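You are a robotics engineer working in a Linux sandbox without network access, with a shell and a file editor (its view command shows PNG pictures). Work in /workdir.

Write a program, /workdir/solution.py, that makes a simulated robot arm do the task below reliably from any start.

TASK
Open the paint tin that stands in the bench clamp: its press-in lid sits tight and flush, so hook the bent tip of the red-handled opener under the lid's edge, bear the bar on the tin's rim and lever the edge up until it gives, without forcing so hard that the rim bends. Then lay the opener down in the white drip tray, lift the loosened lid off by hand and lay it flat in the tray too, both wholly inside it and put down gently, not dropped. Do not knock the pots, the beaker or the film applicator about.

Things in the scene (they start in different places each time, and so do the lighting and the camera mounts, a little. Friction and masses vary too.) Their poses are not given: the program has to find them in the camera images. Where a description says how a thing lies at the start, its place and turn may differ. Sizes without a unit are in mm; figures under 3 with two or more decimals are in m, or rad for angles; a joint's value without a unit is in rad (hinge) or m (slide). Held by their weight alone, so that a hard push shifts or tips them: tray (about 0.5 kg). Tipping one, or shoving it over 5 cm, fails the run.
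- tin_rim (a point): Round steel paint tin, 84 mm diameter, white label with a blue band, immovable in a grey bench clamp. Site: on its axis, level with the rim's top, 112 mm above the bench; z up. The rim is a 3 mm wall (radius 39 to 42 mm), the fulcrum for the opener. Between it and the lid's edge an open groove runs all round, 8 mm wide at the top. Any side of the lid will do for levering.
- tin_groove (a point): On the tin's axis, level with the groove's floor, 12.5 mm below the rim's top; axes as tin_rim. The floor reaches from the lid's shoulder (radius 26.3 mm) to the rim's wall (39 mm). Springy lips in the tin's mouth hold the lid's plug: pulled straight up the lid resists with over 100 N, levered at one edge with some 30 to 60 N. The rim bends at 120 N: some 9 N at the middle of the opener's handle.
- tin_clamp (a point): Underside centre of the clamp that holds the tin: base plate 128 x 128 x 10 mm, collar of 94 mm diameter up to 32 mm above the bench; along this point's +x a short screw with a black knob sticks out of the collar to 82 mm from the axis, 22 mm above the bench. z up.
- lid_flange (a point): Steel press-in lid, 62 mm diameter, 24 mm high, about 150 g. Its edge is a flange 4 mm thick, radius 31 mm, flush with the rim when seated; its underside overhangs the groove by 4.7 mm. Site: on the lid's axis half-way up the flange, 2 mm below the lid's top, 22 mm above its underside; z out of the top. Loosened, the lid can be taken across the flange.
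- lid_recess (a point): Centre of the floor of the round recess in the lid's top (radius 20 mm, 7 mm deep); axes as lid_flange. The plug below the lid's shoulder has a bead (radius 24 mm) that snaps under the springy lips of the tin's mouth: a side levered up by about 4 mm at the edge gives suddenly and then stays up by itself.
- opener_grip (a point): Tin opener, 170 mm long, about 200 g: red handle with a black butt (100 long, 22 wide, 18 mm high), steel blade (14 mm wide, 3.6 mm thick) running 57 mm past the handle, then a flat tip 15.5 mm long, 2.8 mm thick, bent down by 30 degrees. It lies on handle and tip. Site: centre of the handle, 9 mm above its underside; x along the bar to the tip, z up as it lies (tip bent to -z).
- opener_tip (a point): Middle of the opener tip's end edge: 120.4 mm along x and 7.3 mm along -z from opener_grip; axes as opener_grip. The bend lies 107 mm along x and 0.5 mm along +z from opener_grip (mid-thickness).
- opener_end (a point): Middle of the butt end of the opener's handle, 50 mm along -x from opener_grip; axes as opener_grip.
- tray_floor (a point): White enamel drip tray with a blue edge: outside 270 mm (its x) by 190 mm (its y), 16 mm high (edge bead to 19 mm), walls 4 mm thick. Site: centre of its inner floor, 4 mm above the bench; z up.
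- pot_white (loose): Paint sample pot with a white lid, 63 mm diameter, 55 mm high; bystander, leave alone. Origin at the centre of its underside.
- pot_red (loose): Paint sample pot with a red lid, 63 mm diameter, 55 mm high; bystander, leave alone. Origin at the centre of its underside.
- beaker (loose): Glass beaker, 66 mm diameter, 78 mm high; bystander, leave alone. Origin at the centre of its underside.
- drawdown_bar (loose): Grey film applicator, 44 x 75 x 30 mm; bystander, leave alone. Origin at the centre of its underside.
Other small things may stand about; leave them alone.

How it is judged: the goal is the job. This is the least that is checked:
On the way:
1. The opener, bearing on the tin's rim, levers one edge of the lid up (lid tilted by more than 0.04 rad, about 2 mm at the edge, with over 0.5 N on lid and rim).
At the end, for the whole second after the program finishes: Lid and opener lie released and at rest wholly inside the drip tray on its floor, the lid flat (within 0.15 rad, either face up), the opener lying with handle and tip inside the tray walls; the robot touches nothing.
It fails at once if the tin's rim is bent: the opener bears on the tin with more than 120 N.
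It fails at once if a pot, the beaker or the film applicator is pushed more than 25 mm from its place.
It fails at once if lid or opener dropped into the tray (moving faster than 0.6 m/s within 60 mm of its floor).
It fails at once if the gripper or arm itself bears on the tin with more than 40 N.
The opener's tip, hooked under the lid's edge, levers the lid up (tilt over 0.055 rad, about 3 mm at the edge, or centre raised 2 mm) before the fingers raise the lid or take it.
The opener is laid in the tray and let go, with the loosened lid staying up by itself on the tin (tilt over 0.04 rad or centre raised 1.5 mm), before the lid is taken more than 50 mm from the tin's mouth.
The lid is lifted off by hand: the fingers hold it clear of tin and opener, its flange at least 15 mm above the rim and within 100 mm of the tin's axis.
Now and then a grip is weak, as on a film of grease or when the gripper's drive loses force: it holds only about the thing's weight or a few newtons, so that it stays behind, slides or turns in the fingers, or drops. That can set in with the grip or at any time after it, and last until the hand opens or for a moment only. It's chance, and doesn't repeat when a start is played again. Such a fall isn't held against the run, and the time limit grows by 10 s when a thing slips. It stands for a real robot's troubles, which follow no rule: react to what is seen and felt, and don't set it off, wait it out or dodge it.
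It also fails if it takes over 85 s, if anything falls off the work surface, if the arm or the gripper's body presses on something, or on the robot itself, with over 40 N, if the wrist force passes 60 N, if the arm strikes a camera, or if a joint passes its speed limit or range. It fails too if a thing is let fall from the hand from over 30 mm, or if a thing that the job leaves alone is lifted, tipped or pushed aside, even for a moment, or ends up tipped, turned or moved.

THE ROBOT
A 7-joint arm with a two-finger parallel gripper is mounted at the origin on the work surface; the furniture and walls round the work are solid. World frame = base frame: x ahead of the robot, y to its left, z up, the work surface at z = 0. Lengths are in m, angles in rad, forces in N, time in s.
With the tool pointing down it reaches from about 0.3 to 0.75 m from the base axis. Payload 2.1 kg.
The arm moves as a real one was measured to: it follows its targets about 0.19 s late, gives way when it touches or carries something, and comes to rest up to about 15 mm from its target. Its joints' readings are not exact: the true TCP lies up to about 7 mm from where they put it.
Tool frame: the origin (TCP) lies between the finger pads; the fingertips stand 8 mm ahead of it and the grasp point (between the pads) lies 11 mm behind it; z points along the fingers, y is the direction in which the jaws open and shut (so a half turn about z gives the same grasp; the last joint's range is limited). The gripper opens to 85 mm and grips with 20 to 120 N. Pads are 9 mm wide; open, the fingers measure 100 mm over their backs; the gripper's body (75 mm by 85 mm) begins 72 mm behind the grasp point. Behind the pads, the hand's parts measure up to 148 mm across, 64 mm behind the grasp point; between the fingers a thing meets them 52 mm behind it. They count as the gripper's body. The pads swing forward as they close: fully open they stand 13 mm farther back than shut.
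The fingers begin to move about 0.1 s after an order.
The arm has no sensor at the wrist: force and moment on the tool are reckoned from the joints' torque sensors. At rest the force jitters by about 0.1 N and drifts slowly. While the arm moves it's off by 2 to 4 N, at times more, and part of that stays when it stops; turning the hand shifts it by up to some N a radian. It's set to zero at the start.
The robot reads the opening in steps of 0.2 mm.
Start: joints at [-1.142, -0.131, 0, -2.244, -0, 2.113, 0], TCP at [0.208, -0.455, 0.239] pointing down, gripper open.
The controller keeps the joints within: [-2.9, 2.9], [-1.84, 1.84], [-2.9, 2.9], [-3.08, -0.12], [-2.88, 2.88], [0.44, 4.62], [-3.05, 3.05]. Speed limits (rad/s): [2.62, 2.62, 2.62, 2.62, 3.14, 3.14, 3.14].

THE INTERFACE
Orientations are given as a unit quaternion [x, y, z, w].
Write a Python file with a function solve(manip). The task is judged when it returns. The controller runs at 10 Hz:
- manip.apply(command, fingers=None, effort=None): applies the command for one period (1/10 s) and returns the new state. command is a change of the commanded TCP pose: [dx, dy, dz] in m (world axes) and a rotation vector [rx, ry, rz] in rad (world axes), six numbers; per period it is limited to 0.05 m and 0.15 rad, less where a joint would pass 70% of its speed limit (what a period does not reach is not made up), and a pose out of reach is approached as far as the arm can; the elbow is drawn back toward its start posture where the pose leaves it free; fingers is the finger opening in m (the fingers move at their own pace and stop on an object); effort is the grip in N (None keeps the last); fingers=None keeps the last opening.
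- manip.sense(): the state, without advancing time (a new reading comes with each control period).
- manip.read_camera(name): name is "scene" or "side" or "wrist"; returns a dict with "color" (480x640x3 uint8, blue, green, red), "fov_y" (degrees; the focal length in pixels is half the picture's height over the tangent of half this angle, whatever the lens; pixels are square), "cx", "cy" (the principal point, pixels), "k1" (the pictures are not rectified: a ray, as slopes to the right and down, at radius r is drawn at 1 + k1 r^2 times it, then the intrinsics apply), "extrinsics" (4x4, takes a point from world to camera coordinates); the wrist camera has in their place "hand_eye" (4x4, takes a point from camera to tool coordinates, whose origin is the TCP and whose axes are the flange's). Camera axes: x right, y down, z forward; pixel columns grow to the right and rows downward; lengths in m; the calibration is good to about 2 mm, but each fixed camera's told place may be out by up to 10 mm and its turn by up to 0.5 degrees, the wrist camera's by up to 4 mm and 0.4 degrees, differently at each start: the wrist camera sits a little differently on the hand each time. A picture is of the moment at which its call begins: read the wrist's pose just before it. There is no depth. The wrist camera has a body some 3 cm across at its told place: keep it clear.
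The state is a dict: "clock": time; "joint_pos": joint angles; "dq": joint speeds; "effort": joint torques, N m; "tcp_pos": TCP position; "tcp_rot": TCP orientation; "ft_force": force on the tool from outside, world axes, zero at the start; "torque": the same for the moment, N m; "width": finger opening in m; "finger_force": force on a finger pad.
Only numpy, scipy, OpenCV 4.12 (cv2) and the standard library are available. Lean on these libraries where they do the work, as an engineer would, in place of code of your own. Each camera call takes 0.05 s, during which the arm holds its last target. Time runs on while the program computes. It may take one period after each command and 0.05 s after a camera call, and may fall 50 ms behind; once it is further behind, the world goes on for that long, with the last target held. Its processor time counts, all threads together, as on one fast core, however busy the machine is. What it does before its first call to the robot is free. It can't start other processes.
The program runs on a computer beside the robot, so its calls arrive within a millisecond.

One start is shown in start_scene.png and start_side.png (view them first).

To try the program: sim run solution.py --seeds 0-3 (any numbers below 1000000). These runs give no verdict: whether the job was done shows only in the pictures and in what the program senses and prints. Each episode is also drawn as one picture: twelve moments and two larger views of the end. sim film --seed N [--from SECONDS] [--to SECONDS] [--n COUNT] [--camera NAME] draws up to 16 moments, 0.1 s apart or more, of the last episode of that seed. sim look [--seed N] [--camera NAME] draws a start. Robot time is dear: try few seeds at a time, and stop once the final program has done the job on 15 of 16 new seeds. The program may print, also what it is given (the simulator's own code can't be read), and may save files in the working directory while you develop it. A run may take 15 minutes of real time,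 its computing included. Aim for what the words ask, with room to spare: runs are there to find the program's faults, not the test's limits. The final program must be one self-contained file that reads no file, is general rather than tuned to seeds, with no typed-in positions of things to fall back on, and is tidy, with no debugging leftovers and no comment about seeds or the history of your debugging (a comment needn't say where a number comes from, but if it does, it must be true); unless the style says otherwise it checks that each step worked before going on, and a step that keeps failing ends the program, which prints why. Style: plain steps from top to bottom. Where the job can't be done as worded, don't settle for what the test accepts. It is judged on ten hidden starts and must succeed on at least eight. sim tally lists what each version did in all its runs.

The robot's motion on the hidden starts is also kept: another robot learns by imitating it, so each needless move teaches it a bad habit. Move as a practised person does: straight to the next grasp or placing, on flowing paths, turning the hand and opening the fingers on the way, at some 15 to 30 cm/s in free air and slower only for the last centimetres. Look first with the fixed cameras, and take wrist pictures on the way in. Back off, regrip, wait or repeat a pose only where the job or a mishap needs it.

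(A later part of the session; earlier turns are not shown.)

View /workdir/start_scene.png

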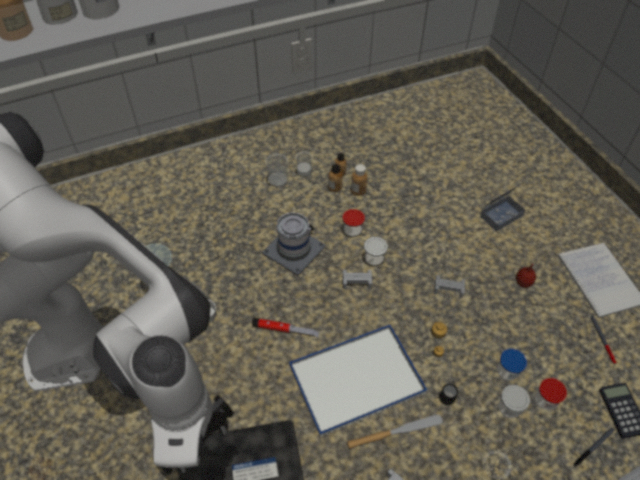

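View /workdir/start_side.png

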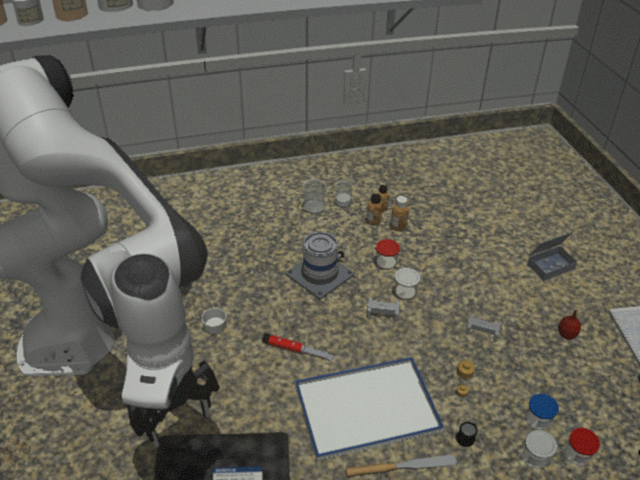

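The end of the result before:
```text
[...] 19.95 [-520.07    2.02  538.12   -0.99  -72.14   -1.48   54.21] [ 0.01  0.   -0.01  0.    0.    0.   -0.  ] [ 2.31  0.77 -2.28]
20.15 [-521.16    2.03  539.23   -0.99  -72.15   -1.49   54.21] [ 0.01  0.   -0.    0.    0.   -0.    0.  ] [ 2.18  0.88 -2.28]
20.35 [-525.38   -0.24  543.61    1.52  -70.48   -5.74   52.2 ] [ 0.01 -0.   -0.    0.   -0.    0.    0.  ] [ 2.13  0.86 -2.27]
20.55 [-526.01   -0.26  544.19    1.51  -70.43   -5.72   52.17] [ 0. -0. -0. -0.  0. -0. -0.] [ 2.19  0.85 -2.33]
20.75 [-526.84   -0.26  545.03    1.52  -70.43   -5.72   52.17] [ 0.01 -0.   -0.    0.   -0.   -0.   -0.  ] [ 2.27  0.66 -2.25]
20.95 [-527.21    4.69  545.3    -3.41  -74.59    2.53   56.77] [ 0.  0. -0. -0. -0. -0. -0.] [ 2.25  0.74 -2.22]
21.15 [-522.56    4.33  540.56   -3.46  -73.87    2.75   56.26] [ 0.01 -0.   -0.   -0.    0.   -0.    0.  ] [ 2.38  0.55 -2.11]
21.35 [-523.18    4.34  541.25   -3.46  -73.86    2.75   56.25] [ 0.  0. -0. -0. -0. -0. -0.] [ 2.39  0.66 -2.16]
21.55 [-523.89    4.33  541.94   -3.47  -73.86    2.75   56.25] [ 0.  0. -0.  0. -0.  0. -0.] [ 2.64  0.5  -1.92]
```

```bash
cd /workdir; cat > t.py <<'E'
from kin import *
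import pickle
np.set_printoptions(precision=2,suppress=True,linewidth=200)
log,pics=pickle.load(open('d/run_17683.pkl','rb'))
s0=pics[0][1];L=.29043
def sim(k):
    q0=s0['joint_pos'].copy();q=q0.copy();P=s0['tcp_pos'].copy();RR=Rot.from_quat(s0['tcp_rot']).as_matrix();out=[]
    for c,_,_,s in log:
        P=P+c[:3];RR=Rot.from_rotvec(c[3:]).as_matrix()@RR
        for it in range(3):
            p,R,J=fk(q,L);Ji=np.linalg.pinv(J)
            q=q+Ji@np.r_[P-p,Rot.from_matrix(RR@R.T).as_rotvec()]+(it==0)*(np.eye(7)-Ji@J)@(k*(q0-q))
        out.append(q)
    return np.array(out)
Q=np.array([l[3]['joint_pos'] for l in log]);dQ=np.array([l[3]['dq'] for l in log])
r=least_squares(lambda k:(sim(k)-Q-.15*dQ).ravel(),[0,0,.1,0,0,0,0],max_nfev=12);print(r.x*100)
QD=sim(r.x); E=QD-Q
for j in range(7):
    m=np.abs(dQ[:,j])>.012; acc=np.gradient(dQ[:,j])*10
    A=np.c_[np.sign(dQ[:,j]),dQ[:,j],acc,np.ones(len(Q))][m]; x=np.linalg.lstsq(A,E[m,j])[0]
    print(j,m.sum(),x*1000,np.std(A@x-E[m,j])*1000)
for i in list(range(30,100,3))+list(range(125,165,1)): print('%.2f'%log[i][3]['clock'],E[i]*1000,dQ[i]*1000)
E
python3 t.py
```

```text
[  0.19 -23.28   7.17 228.3   -5.93   0.5    2.22]
0 136 [  0.76 161.61  19.05   0.76] 4.435272930964344
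1 71 [ 12.5  235.02  29.52  -9.96] 11.600798902531606
2 133 [  1.3  170.51  12.62   3.78] 3.37446362934161
3 51 [  6.48 307.64  24.69  -1.27] 14.406396712917779
4 60 [ 23.74 175.55   9.32  -2.57] 1.0099540747455575
5 55 [ 21.51 182.46  13.14   3.3 ] 4.699304570837036
6 63 [ 20.65 185.25  14.49  -1.26] 5.874804830699558
3.20 [ 8.22  9.72 -6.62 16.23 23.71  3.83  5.19] [ 52.78   0.81 -49.96   1.61  14.18   0.98   1.98]
3.55 [ 3.42  9.42 -1.87 15.09 22.87  3.76  2.36] [ 33.75   0.51 -32.57   3.32  10.04   1.22  -2.28]
3.85 [12.67 30.78  3.54 -0.62 25.06 44.58 -1.94] [ 68.13  49.11 -27.16   0.34  18.05  42.05  -2.02]
4.15 [ 18.17  49.25   9.01 -18.88  26.58  81.24  -7.88] [134.83 221.05   1.19 -58.54  33.63 291.58  -1.38]
4.45 [  4.75  28.34   9.63  -9.92  24.29  54.64 -12.26] [108.08 208.05   0.4  -25.93  25.6  231.29  -0.76]
4.75 [ -5.65  -3.04   5.9   -8.89  22.62  24.09 -14.39] [ 17.89  26.54 -15.72   1.31  13.26  27.1    0.73]
5.05 [ -4.    -4.33   5.92  -8.7   22.44  22.22 -16.2 ] [ 15.37   0.09 -17.28  -0.59   9.96   3.33   0.25]
5.35 [ -4.87  -4.79   6.48  -8.52  22.27  21.51 -17.96] [ 16.29   1.62 -16.42  -0.04   7.79   0.21  -0.44]
5.70 [ -5.54  -1.34   6.93  -9.13  22.66  25.21 -21.45] [ 11.77  -0.93 -14.13   1.57   7.88   2.39  -1.02]
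6.00 [ -5.97  24.32   7.79 -13.43  24.54  50.49 -33.31] [ 16.15  60.66 -18.18  -7.15  16.04  78.1  -36.17]
6.30 [ -7.21  22.33   9.15  -9.94  22.89  45.59 -31.1 ] [  8.74 139.03  -8.32 -15.08  18.86 125.64 -59.1 ]
6.60 [ -7.55  -0.73   9.78  -9.63  20.54  26.83 -22.25] [  2.75  27.73  -1.62  -0.33   5.08  24.59 -12.37]
6.90 [ -7.45  -1.89   9.33  -9.59  20.27  25.15 -21.88] [ 2.86 -0.14  0.52 -1.34  2.69  1.63  0.64]
7.20 [ -7.61  -1.98   9.42  -9.55  20.15  24.96 -21.83] [ 2.04  1.51 -5.24 -0.23  1.74 -3.05 -0.27]
7.55 [ -7.69  -2.06   9.54  -9.51  20.07  24.81 -21.73] [ 0.15 -1.21 -3.74 -1.5   1.46 -1.   -0.99]
7.85 [ -7.35  -1.11   9.57  -9.57  18.92  23.86 -21.04] [-0.47 -0.03  0.68  3.2  -1.59  0.04 -2.15]
8.15 [ -6.6   -1.19   8.79  -9.53  19.44  23.71 -21.38] [-0.86  0.55  0.17  0.89  0.35  0.38 -1.18]
8.45 [ -6.04  -1.27   8.25  -9.5   19.65  23.57 -21.47] [-0.3   2.82 -2.63 -0.58  3.57 -0.93  1.71]
8.80 [ -6.54 -25.74   7.68 -12.67  18.91   3.21 -14.26] [-1.49 -0.2  -0.65  0.84 -0.33  1.72  0.37]
9.10 [  -9.33 -108.81    4.69  -14.37   15.06  -83.81   18.52] [  -0.82 -219.15   -9.94   -3.15    1.65 -190.67    0.45]
9.40 [  -8.87 -116.73    1.51    7.18    8.95 -113.32   45.98] [  -1.7  -468.96  -29.55   83.85   -1.23 -510.2   146.64]
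9.70 [ -3.61 -58.95  -2.58  22.54   4.87 -78.73  36.1 ] [   3.53 -320.1   -29.48  114.     -0.45 -398.87  123.21]
10.00 [  4.93 -14.54  -6.18  12.45   5.51 -29.88  20.47] [ 16.38 -70.29 -31.54  28.52  -2.34 -98.85  27.34]
10.30 [  6.4  -10.84  -6.84  10.77   7.43 -22.8   17.73] [ 32.41   2.07 -27.91  -0.38   0.38   0.21   0.37]
12.95 [ 21.12   7.46 -13.8   28.54 -25.24 -23.96  23.15] [ 77.86   6.94 -85.45   4.52   0.75   2.93  -1.13]
13.05 [ 20.42   7.17 -12.99  28.2  -24.7  -23.81  22.76] [ 79.07  -1.18 -79.4    5.49   3.22   2.55  -1.13]
13.15 [ 19.42   7.07 -12.35  27.97 -24.17 -23.67  22.39] [ 78.26  -1.57 -75.31   0.8    1.06   1.09   2.83]
13.25 [ 18.42   6.98 -11.72  27.81 -23.67 -23.54  22.02] [ 76.97  -0.62 -73.23   1.01   0.24  -0.71  -1.97]
13.35 [ 17.56   6.89 -11.07  27.71 -23.19 -23.41  21.67] [ 71.26   2.26 -69.38   0.19  -0.13  -0.84   0.69]
13.50 [ 14.16   7.01  -7.72  27.32 -22.84 -22.81  21.5 ] [ 48.8   -0.37 -49.22  -1.05  -0.84  -0.93   1.3 ]
13.60 [ 15.15   8.08  -8.86  25.51 -22.94 -19.91  22.11] [ 55.47   1.   -55.23  -0.18   2.04  -1.85   0.24]
13.70 [ 15.15  10.2   -9.09  21.72 -23.68 -13.86  23.77] [ 58.25   4.22 -62.82   0.38  -0.13  -0.14  -2.29]
13.80 [ 14.61  12.47  -8.94  16.28 -25.01  -5.05  26.37] [ 62.07  21.35 -64.63   0.24   2.73   1.18   2.45]
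13.90 [ 13.91  13.73  -8.74   9.98 -26.67   5.33  28.96] [ 62.45  42.62 -60.24  -4.02  -2.21   1.97   9.92]
14.00 [ 13.13  13.13  -8.53   3.85 -28.36  15.69  30.48] [ 58.03  59.71 -58.06  -2.4   -1.39  -0.07  21.49]
14.10 [ 12.33  10.4   -8.32  -1.21 -29.59  24.46  30.79] [ 57.59  72.85 -58.77   1.78  -3.35  -2.07  25.84]
14.20 [ 11.59   5.84  -7.99  -4.6  -29.53  28.85  29.84] [ 55.16  76.64 -55.45  -0.75  -8.19  35.12  25.79]
14.30 [ 11.     0.15  -7.49  -6.19 -28.7   27.35  28.18] [ 54.55  66.03 -53.98   1.68  -8.44  44.17  19.33]
14.40 [ 10.55  -5.06  -6.89  -6.49 -27.76  23.95  26.55] [ 50.96  42.57 -51.16   1.84  -2.77  32.99  14.84]
14.50 [ 10.15  -8.17  -6.33  -6.52 -27.2   21.78  25.64] [ 50.17  19.67 -49.1    0.98   0.48  16.2    0.49]
14.60 [  9.73  -9.08  -5.88  -6.55 -26.75  21.16  25.26] [ 47.3   -1.59 -47.53  -0.2    0.55  -0.79  -0.36]
14.70 [  9.29  -9.12  -5.52  -6.57 -26.33  21.05  24.96] [ 45.54  -1.07 -43.99  -1.89  -0.01   2.61   0.57]
14.80 [  8.85  -9.16  -5.18  -6.6  -25.92  20.99  24.66] [ 44.43   1.71 -41.29  -2.64   0.81   0.8    1.3 ]
14.90 [  8.44  -9.2   -4.85  -6.62 -25.52  20.97  24.38] [ 40.91  -3.47 -43.74  -0.19   0.02   2.05  -2.17]
15.00 [  8.07  -9.24  -4.53  -6.65 -25.14  20.97  24.1 ] [ 41.89  -0.53 -38.32  -1.55   1.74   1.14  -1.43]
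15.10 [  7.74  -9.27  -4.22  -6.66 -24.77  20.97  23.84] [ 39.18  -0.99 -40.36  -0.1   -0.9    0.75   2.05]
15.20 [  7.43  -9.3   -3.92  -6.69 -24.41  20.96  23.58] [ 40.3   -0.29 -38.48   1.4   -0.     2.36   0.4 ]
15.35 [  5.51  -3.71  -2.52   0.57 -24.33  19.4   22.5 ] [ 21.14   1.93 -25.11  -1.62  -1.47   1.12  -0.8 ]
15.45 [  6.3   -3.73  -3.22   0.55 -23.96  18.95  22.24] [ 27.47   0.84 -28.81  -1.06  -1.24   7.66  -0.63]
15.55 [  6.67  -3.76  -3.3    0.53 -23.61  18.47  21.98] [ 27.27   1.73 -32.97   0.61   0.64   2.88   0.71]
15.65 [  6.75  -3.78  -3.19   0.51 -23.27  18.32  21.73] [ 31.76  -1.5  -34.37   0.66   0.29   0.32  -1.7 ]
15.75 [  6.66  -3.81  -3.08   0.48 -22.94  18.29  21.5 ] [ 30.86  -1.21 -32.16  -1.55  -0.14   2.57   3.17]
15.85 [  6.48  -3.83  -2.98   0.47 -22.63  18.3   21.27] [ 32.43  -0.63 -30.63   1.43  -0.13  -1.5    3.1 ]
15.95 [  6.3   -3.85  -2.89   0.45 -22.32  18.32  21.06] [ 29.21   0.37 -29.68  -0.15  -0.24   2.16   1.53]
16.05 [  5.9    1.75  -3.1    7.73 -22.15  16.81  19.91] [ 28.27   1.94 -28.88   2.68   0.69   3.59   1.49]
16.15 [  5.98   1.58  -3.06   7.72 -21.84  16.22  19.69] [ 27.12   0.55 -28.54  -0.42   0.14  10.38  -1.13]
16.25 [  6.16   1.09  -2.95   7.7  -21.53  15.46  19.47] [ 28.58   4.58 -30.6   -1.05  -0.35   8.05   0.15]
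16.35 [  6.3    0.63  -2.88   7.68 -21.23  15.07  19.26] [ 23.03   5.97 -23.26  -0.04  -4.59   3.77   0.02]
16.45 [  6.34   0.37  -2.88   7.66 -20.95  14.93  19.06] [ 23.99  -2.1  -24.     2.45   0.86   1.6    3.34]
16.55 [  6.32   0.3   -2.92   7.64 -20.67  14.91  18.86] [ 25.94  -2.88 -24.13  -0.14   1.45   0.32   1.66]
16.65 [  6.27   0.29  -2.97   7.63 -20.41  14.93  18.67] [ 21.84   0.99 -24.39  -0.54  -1.49  -0.8    1.16]
16.75 [  6.8  -10.94  -2.4   -6.95 -20.1   17.89  20.49] [ 22.5    1.13 -23.86  -0.22  -3.14  -2.28   0.34]
16.85 [  6.42 -10.96  -2.31  -6.96 -19.92  17.94  20.35] [ 22.74  -1.99 -17.77   0.21  -0.49   1.23  -1.84]
16.95 [  5.91 -10.97  -2.36  -6.97 -19.73  17.98  20.22] [ 22.3   -0.23 -17.84   1.    -0.53   0.41   0.26]
```

```bash
cd /workdir; cat > z.py <<'E'
import pickle,sys,cv2,numpy as np
log,pics=pickle.load(open(f'd/run_{sys.argv[1]}.pkl','rb'))
W=[p for p in pics if p[0]=='wrist']
x0,x1,y0,y1,k=map(int,sys.argv[2].split(','))
ims=[]
for i in map(int,sys.argv[3:]):
    im=cv2.resize(W[i][2]['color'][y0:y1,x0:x1],None,fx=k,fy=k,interpolation=cv2.INTER_CUBIC); cv2.putText(im,f"{i} t={W[i][1]['clock']:.1f}",(5,im.shape[0]-8),0,.7,(0,255,0),2); ims.append(im)
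n=max(1,min(len(ims),2000//ims[0].shape[1]))
while len(ims)%n: ims.append(ims[0]*0)
cv2.imwrite('m.png',np.vstack([np.hstack(ims[i:i+n]) for i in range(0,len(ims),n)]))
E
python3 z.py 17683 255,415,0,380,3 2 4 5 7
```

View /workdir/m.png

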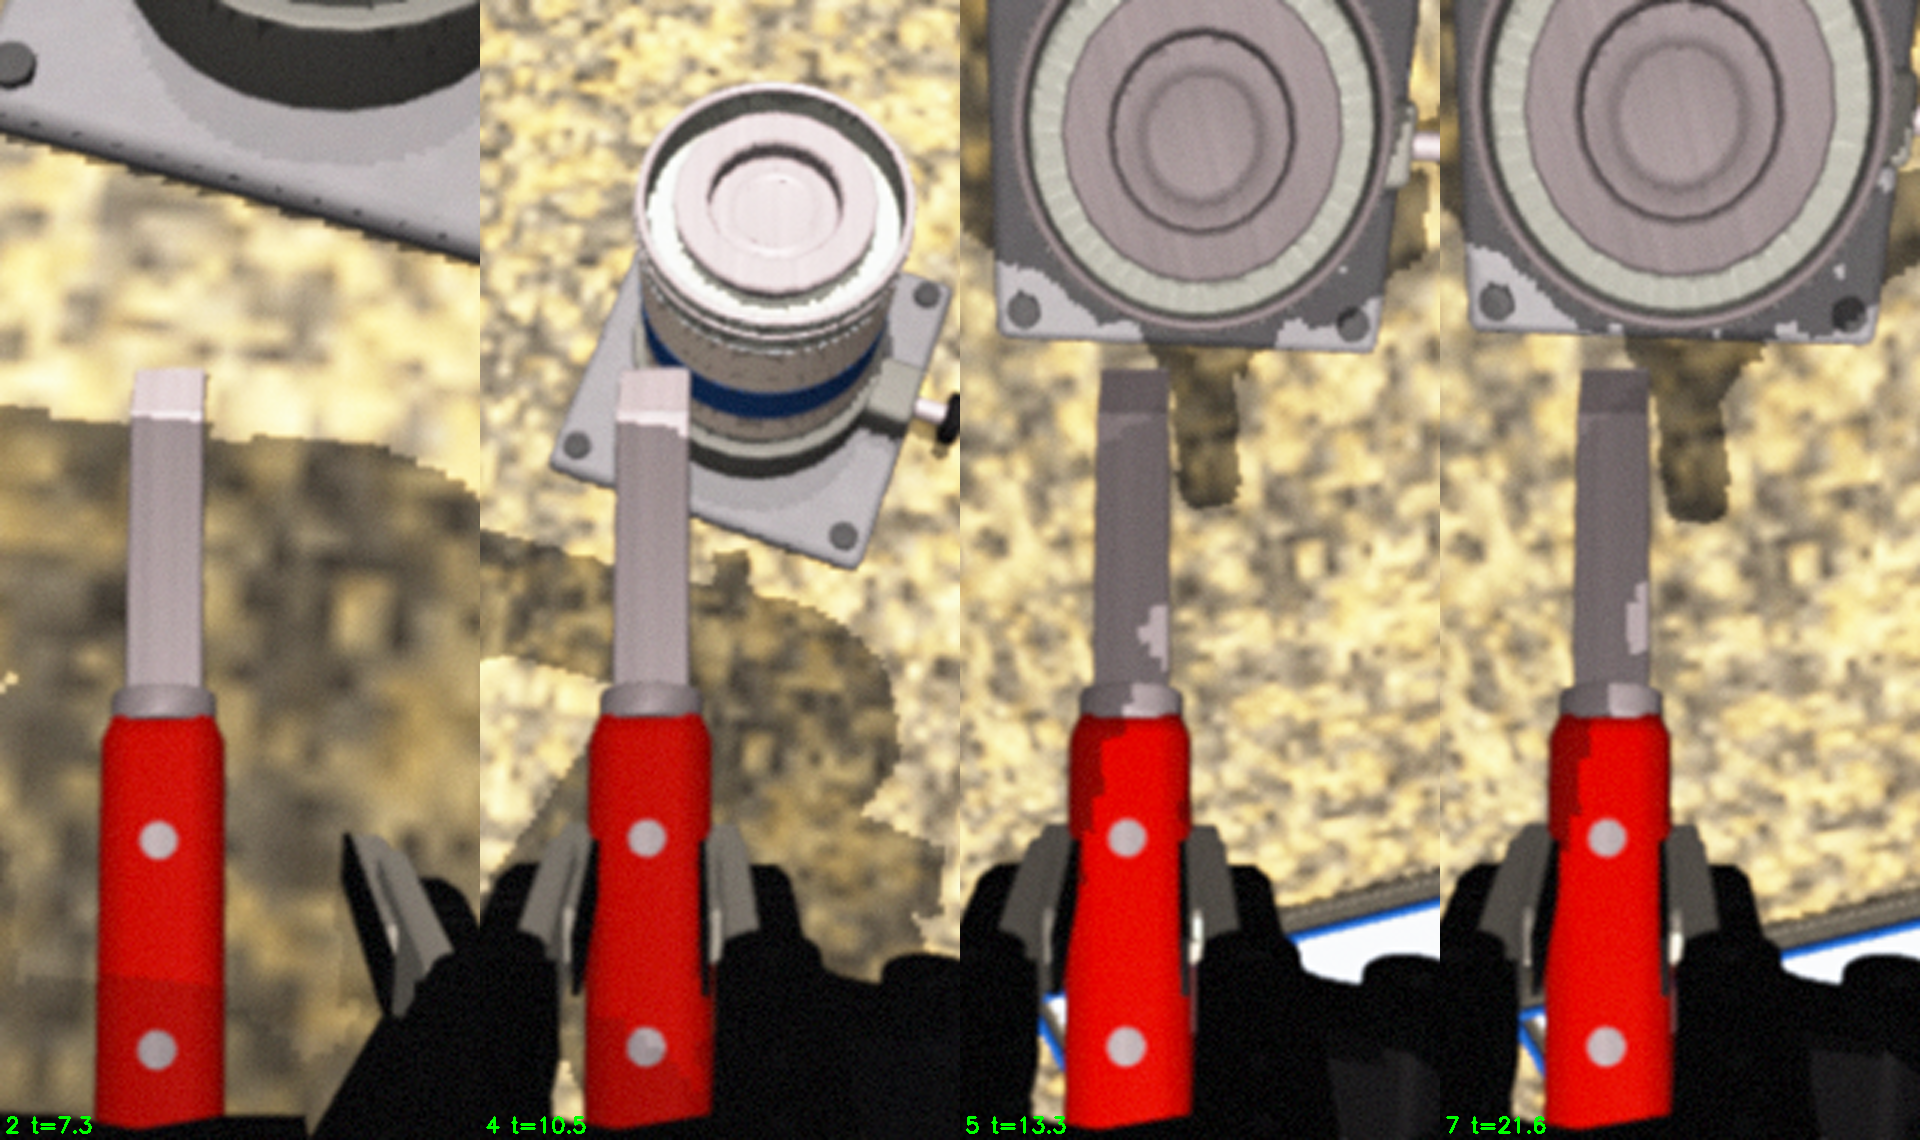

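```bash
cd /workdir; cat > t.py <<'E'
from base import *
import pickle,glob
np.set_printoptions(precision=2,suppress=True,linewidth=200)
ims=[cv2.resize(pickle.load(open(f,'rb'))['wrist']['color'][270:410,130:470],None,fx=2,fy=2) for f in sorted(glob.glob('d/fix_*'))]
cv2.imwrite('m.png',np.vstack([np.hstack(ims[i:i+2]) for i in (0,2,4,6)]))
log,pics=pickle.load(open('d/run_17683.pkl','rb'))
W=[View(c,s) for n,s,c in pics if n=='wrist']
for v in W[:4]:
    m=red(v.img); 
    cs,h=cv2.findContours(m.astype('u1'),cv2.RETR_CCOMP,cv2.CHAIN_APPROX_NONE)
    P=[]
    for c,hh in zip(cs,h[0]):
        if hh[3]>=0 and cv2.contourArea(c)>15:
            M=cv2.moments(c);px=np.array([M['m10'],M['m01']])/M['m00'];P.append(v.on_plane(px,.018)*1000);print(px,P[-1],M['m00'])
    print(np.linalg.norm(P[0]-P[1]), v.eye)
    col=int(px[0]); pr=v.img[:,col].astype(int)
    rr=np.where(m[:,col-6])[0]; print('red',v.on_plane([col,rr[0]-.5],.018)*1000,v.on_plane([col,rr[-1]+.5],.018)*1000)
print(W[3].on_plane([312,122.8],.0029)*1000,W[3].on_plane([312,137],.0113)*1000,W[0].on_plane([331,326],.018)*1000)
E
python3 t.py
```

View /workdir/m.png

```text
[330.96 277.06] [552.26 -81.36  18.  ] 55.0
[330.91 238.2 ] [548.06 -47.88  18.  ] 52.5
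33.74249793294849 [ 0.55 -0.1   0.31]
red [544.77 -27.85  18.  ] [ 554.41 -105.29   18.  ]
[305.57 340.92] [553.35 -80.42  18.  ] 108.0
[306.35 283.5 ] [549.01 -46.81  18.  ] 99.0
33.892767754346 [ 0.57 -0.05  0.23]
red [545.83 -26.21  18.  ] [ 556.47 -100.53   18.  ]
[306.9 349.5] [553.05 -79.82  18.  ] 152.0
[307.45 279.55] [548.61 -46.21  18.  ] 138.5
33.90219723069241 [ 0.56 -0.05  0.19]
red [545.55 -26.11  18.  ] [554.84 -92.35  18.  ]
[309.95 348.47] [555.02 -79.59  18.  ] 150.0
[310.11 278.89] [550.48 -46.06  18.  ] 139.5
33.837287237764635 [ 0.56 -0.05  0.19]
red [547.61 -25.69  18.  ] [556.83 -92.65  18.  ]
[537.9   46.16   2.9 ] [540.16  33.03  11.3 ] [ 557.35 -122.05   18.  ]
```

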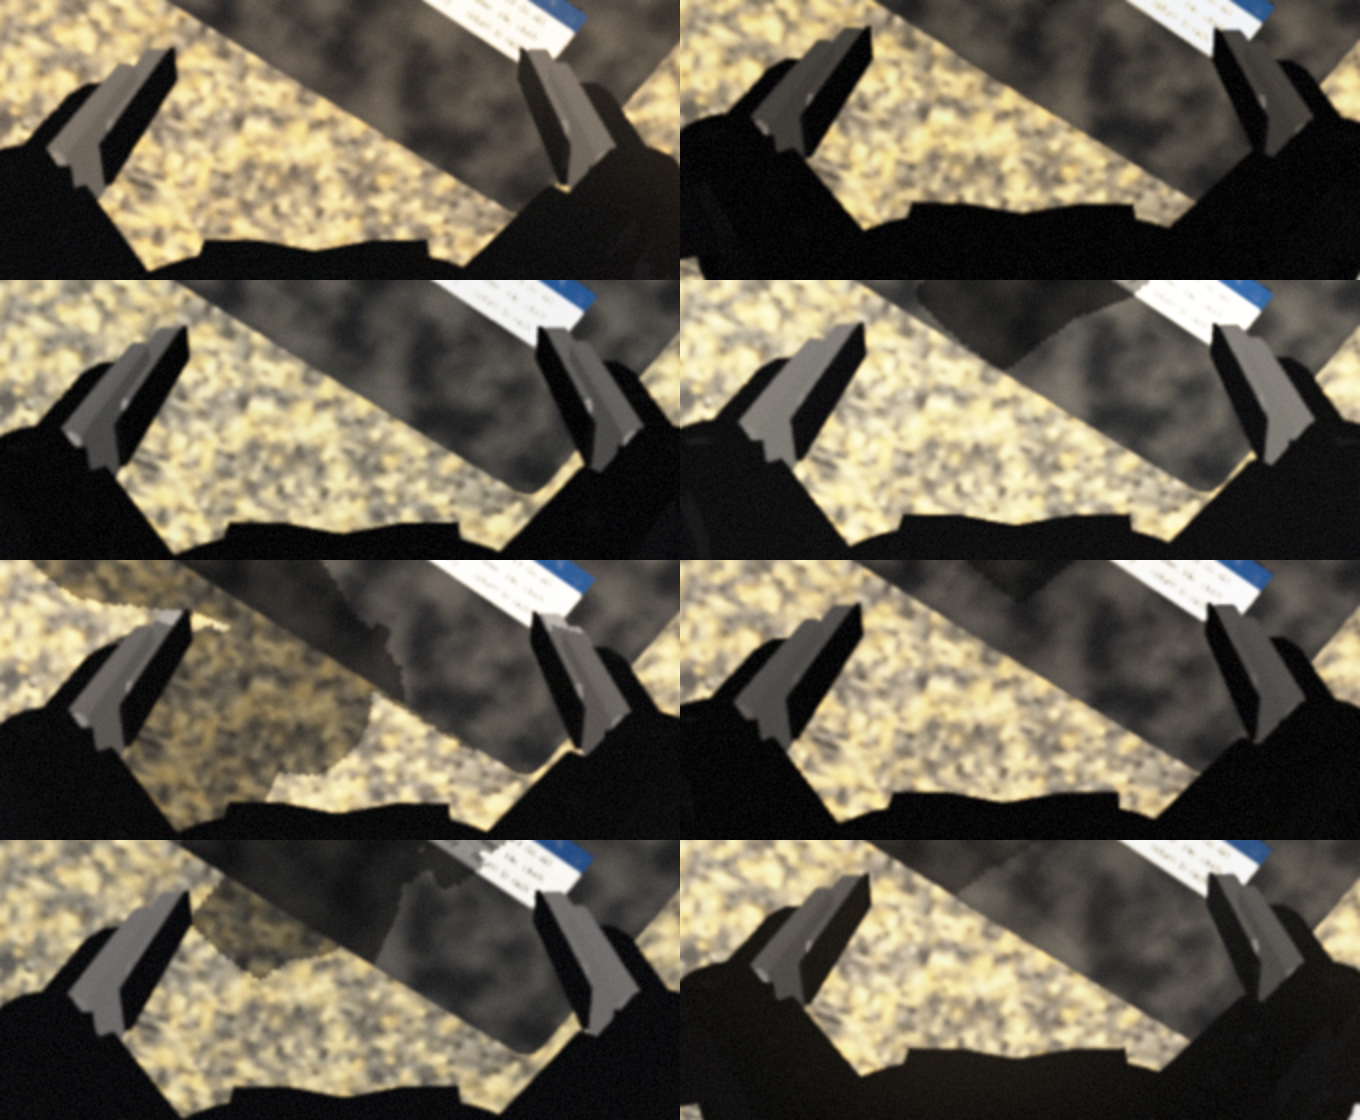

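```bash
cd /workdir; cat > t.py <<'E'
from base import *
import pickle,glob
np.set_printoptions(precision=2,suppress=True,linewidth=200)
I=dict(tcp_rot=[0,0,0,1],tcp_pos=[0,0,0])
res=[]
for f in sorted(glob.glob('d/fix_*')):
    o=pickle.load(open(f,'rb'));v=View(o['wrist'],I);w=o['s']['width']
    g=cv2.GaussianBlur(v.img.max(2).astype('f4'),(0,0),.7)
    P=np.array([[-.0045,s*w/2,-.005] for s in(1,-1)]);px=v.project(P);C=[]
    for p,s in zip(px,(1,-1)):
        x,y=np.round(p).astype(int);win=g[y-16:y+30,x-22:x+23]
        m=win<win.min()+9
        b=max(blobs(m,10),key=len)+[x-22,y-16]
        C.append([np.sort(s*b[:,0])[-4:].mean()*s,np.sort(b[:,1])[:3].mean()])
    C=np.array(C)
    r=least_squares(lambda d:(v.project(P-d)-C).ravel(),np.zeros(3));res.append(r.x*1000)
    print(px.ravel(),C.ravel(),r.x*1000,r.fun,win.min())
print(np.mean(res,0),np.std(res,0))
# blueness stats
ims=[]
for f in sorted(glob.glob('d/fix_*'))[2:]:
    o=pickle.load(open(f,'rb'))
    for n in('scene','side'):
        im=cv2.GaussianBlur(o[n]['color'].astype('f4'),(0,0),.8);b=np.log((im[...,0]+8)/(im[...,2]+8));b-=np.median(b)
        ims.append(np.dstack([b>.45,b>.6,b>.75])[130:480,200:640].astype('u1')*255)
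cv2.imwrite('m.png',np.vstack([np.hstack(ims[i:i+4]) for i in (0,4,8)]))
E
python3 t.py
```

View /workdir/m.png

```text
[220.94 290.6  394.03 290.87] [216.   297.33 390.75 305.33] [-4.31 -1.96  2.99] [-0.03  3.83 -0.01 -3.82] 33.73453
[220.94 290.59 394.03 290.87] [223.25 286.33 398.   288.  ] [2.32 1.61 1.01] [-0.    0.71 -0.   -0.71] 2.2611005
[220.93 290.6  394.02 290.87] [222.   296.67 399.   297.  ] [-1.31  1.63  4.29] [-0.    0.04 -0.   -0.04] 4.1259394
[220.93 290.6  394.02 290.87] [220.   294.67 396.5  295.67] [-0.73  0.52  3.65] [-0.    0.36 -0.   -0.36] 12.882624
[220.95 290.59 394.04 290.87] [223.75 299.67 396.25 300.67] [-4.73  1.23  0.74] [-0.    0.37 -0.   -0.37] 7.929775
[220.94 290.6  394.03 290.88] [218.75 295.33 394.   295.33] [-1.3  -0.45  2.58] [ 0.   -0.15  0.    0.15] 4.123666
[220.92 290.6  394.01 290.87] [223.75 298.67 398.   298.67] [-3.28  1.73  2.11] [ 0.   -0.13  0.    0.13] 9.100265
[220.94 290.6  394.03 290.87] [223.   289.67 395.   290.67] [-0.17  0.71 -1.09] [-0.    0.37 -0.   -0.37] 21.119366
[-1.69  0.63  2.03] [2.19 1.2  1.64]
```

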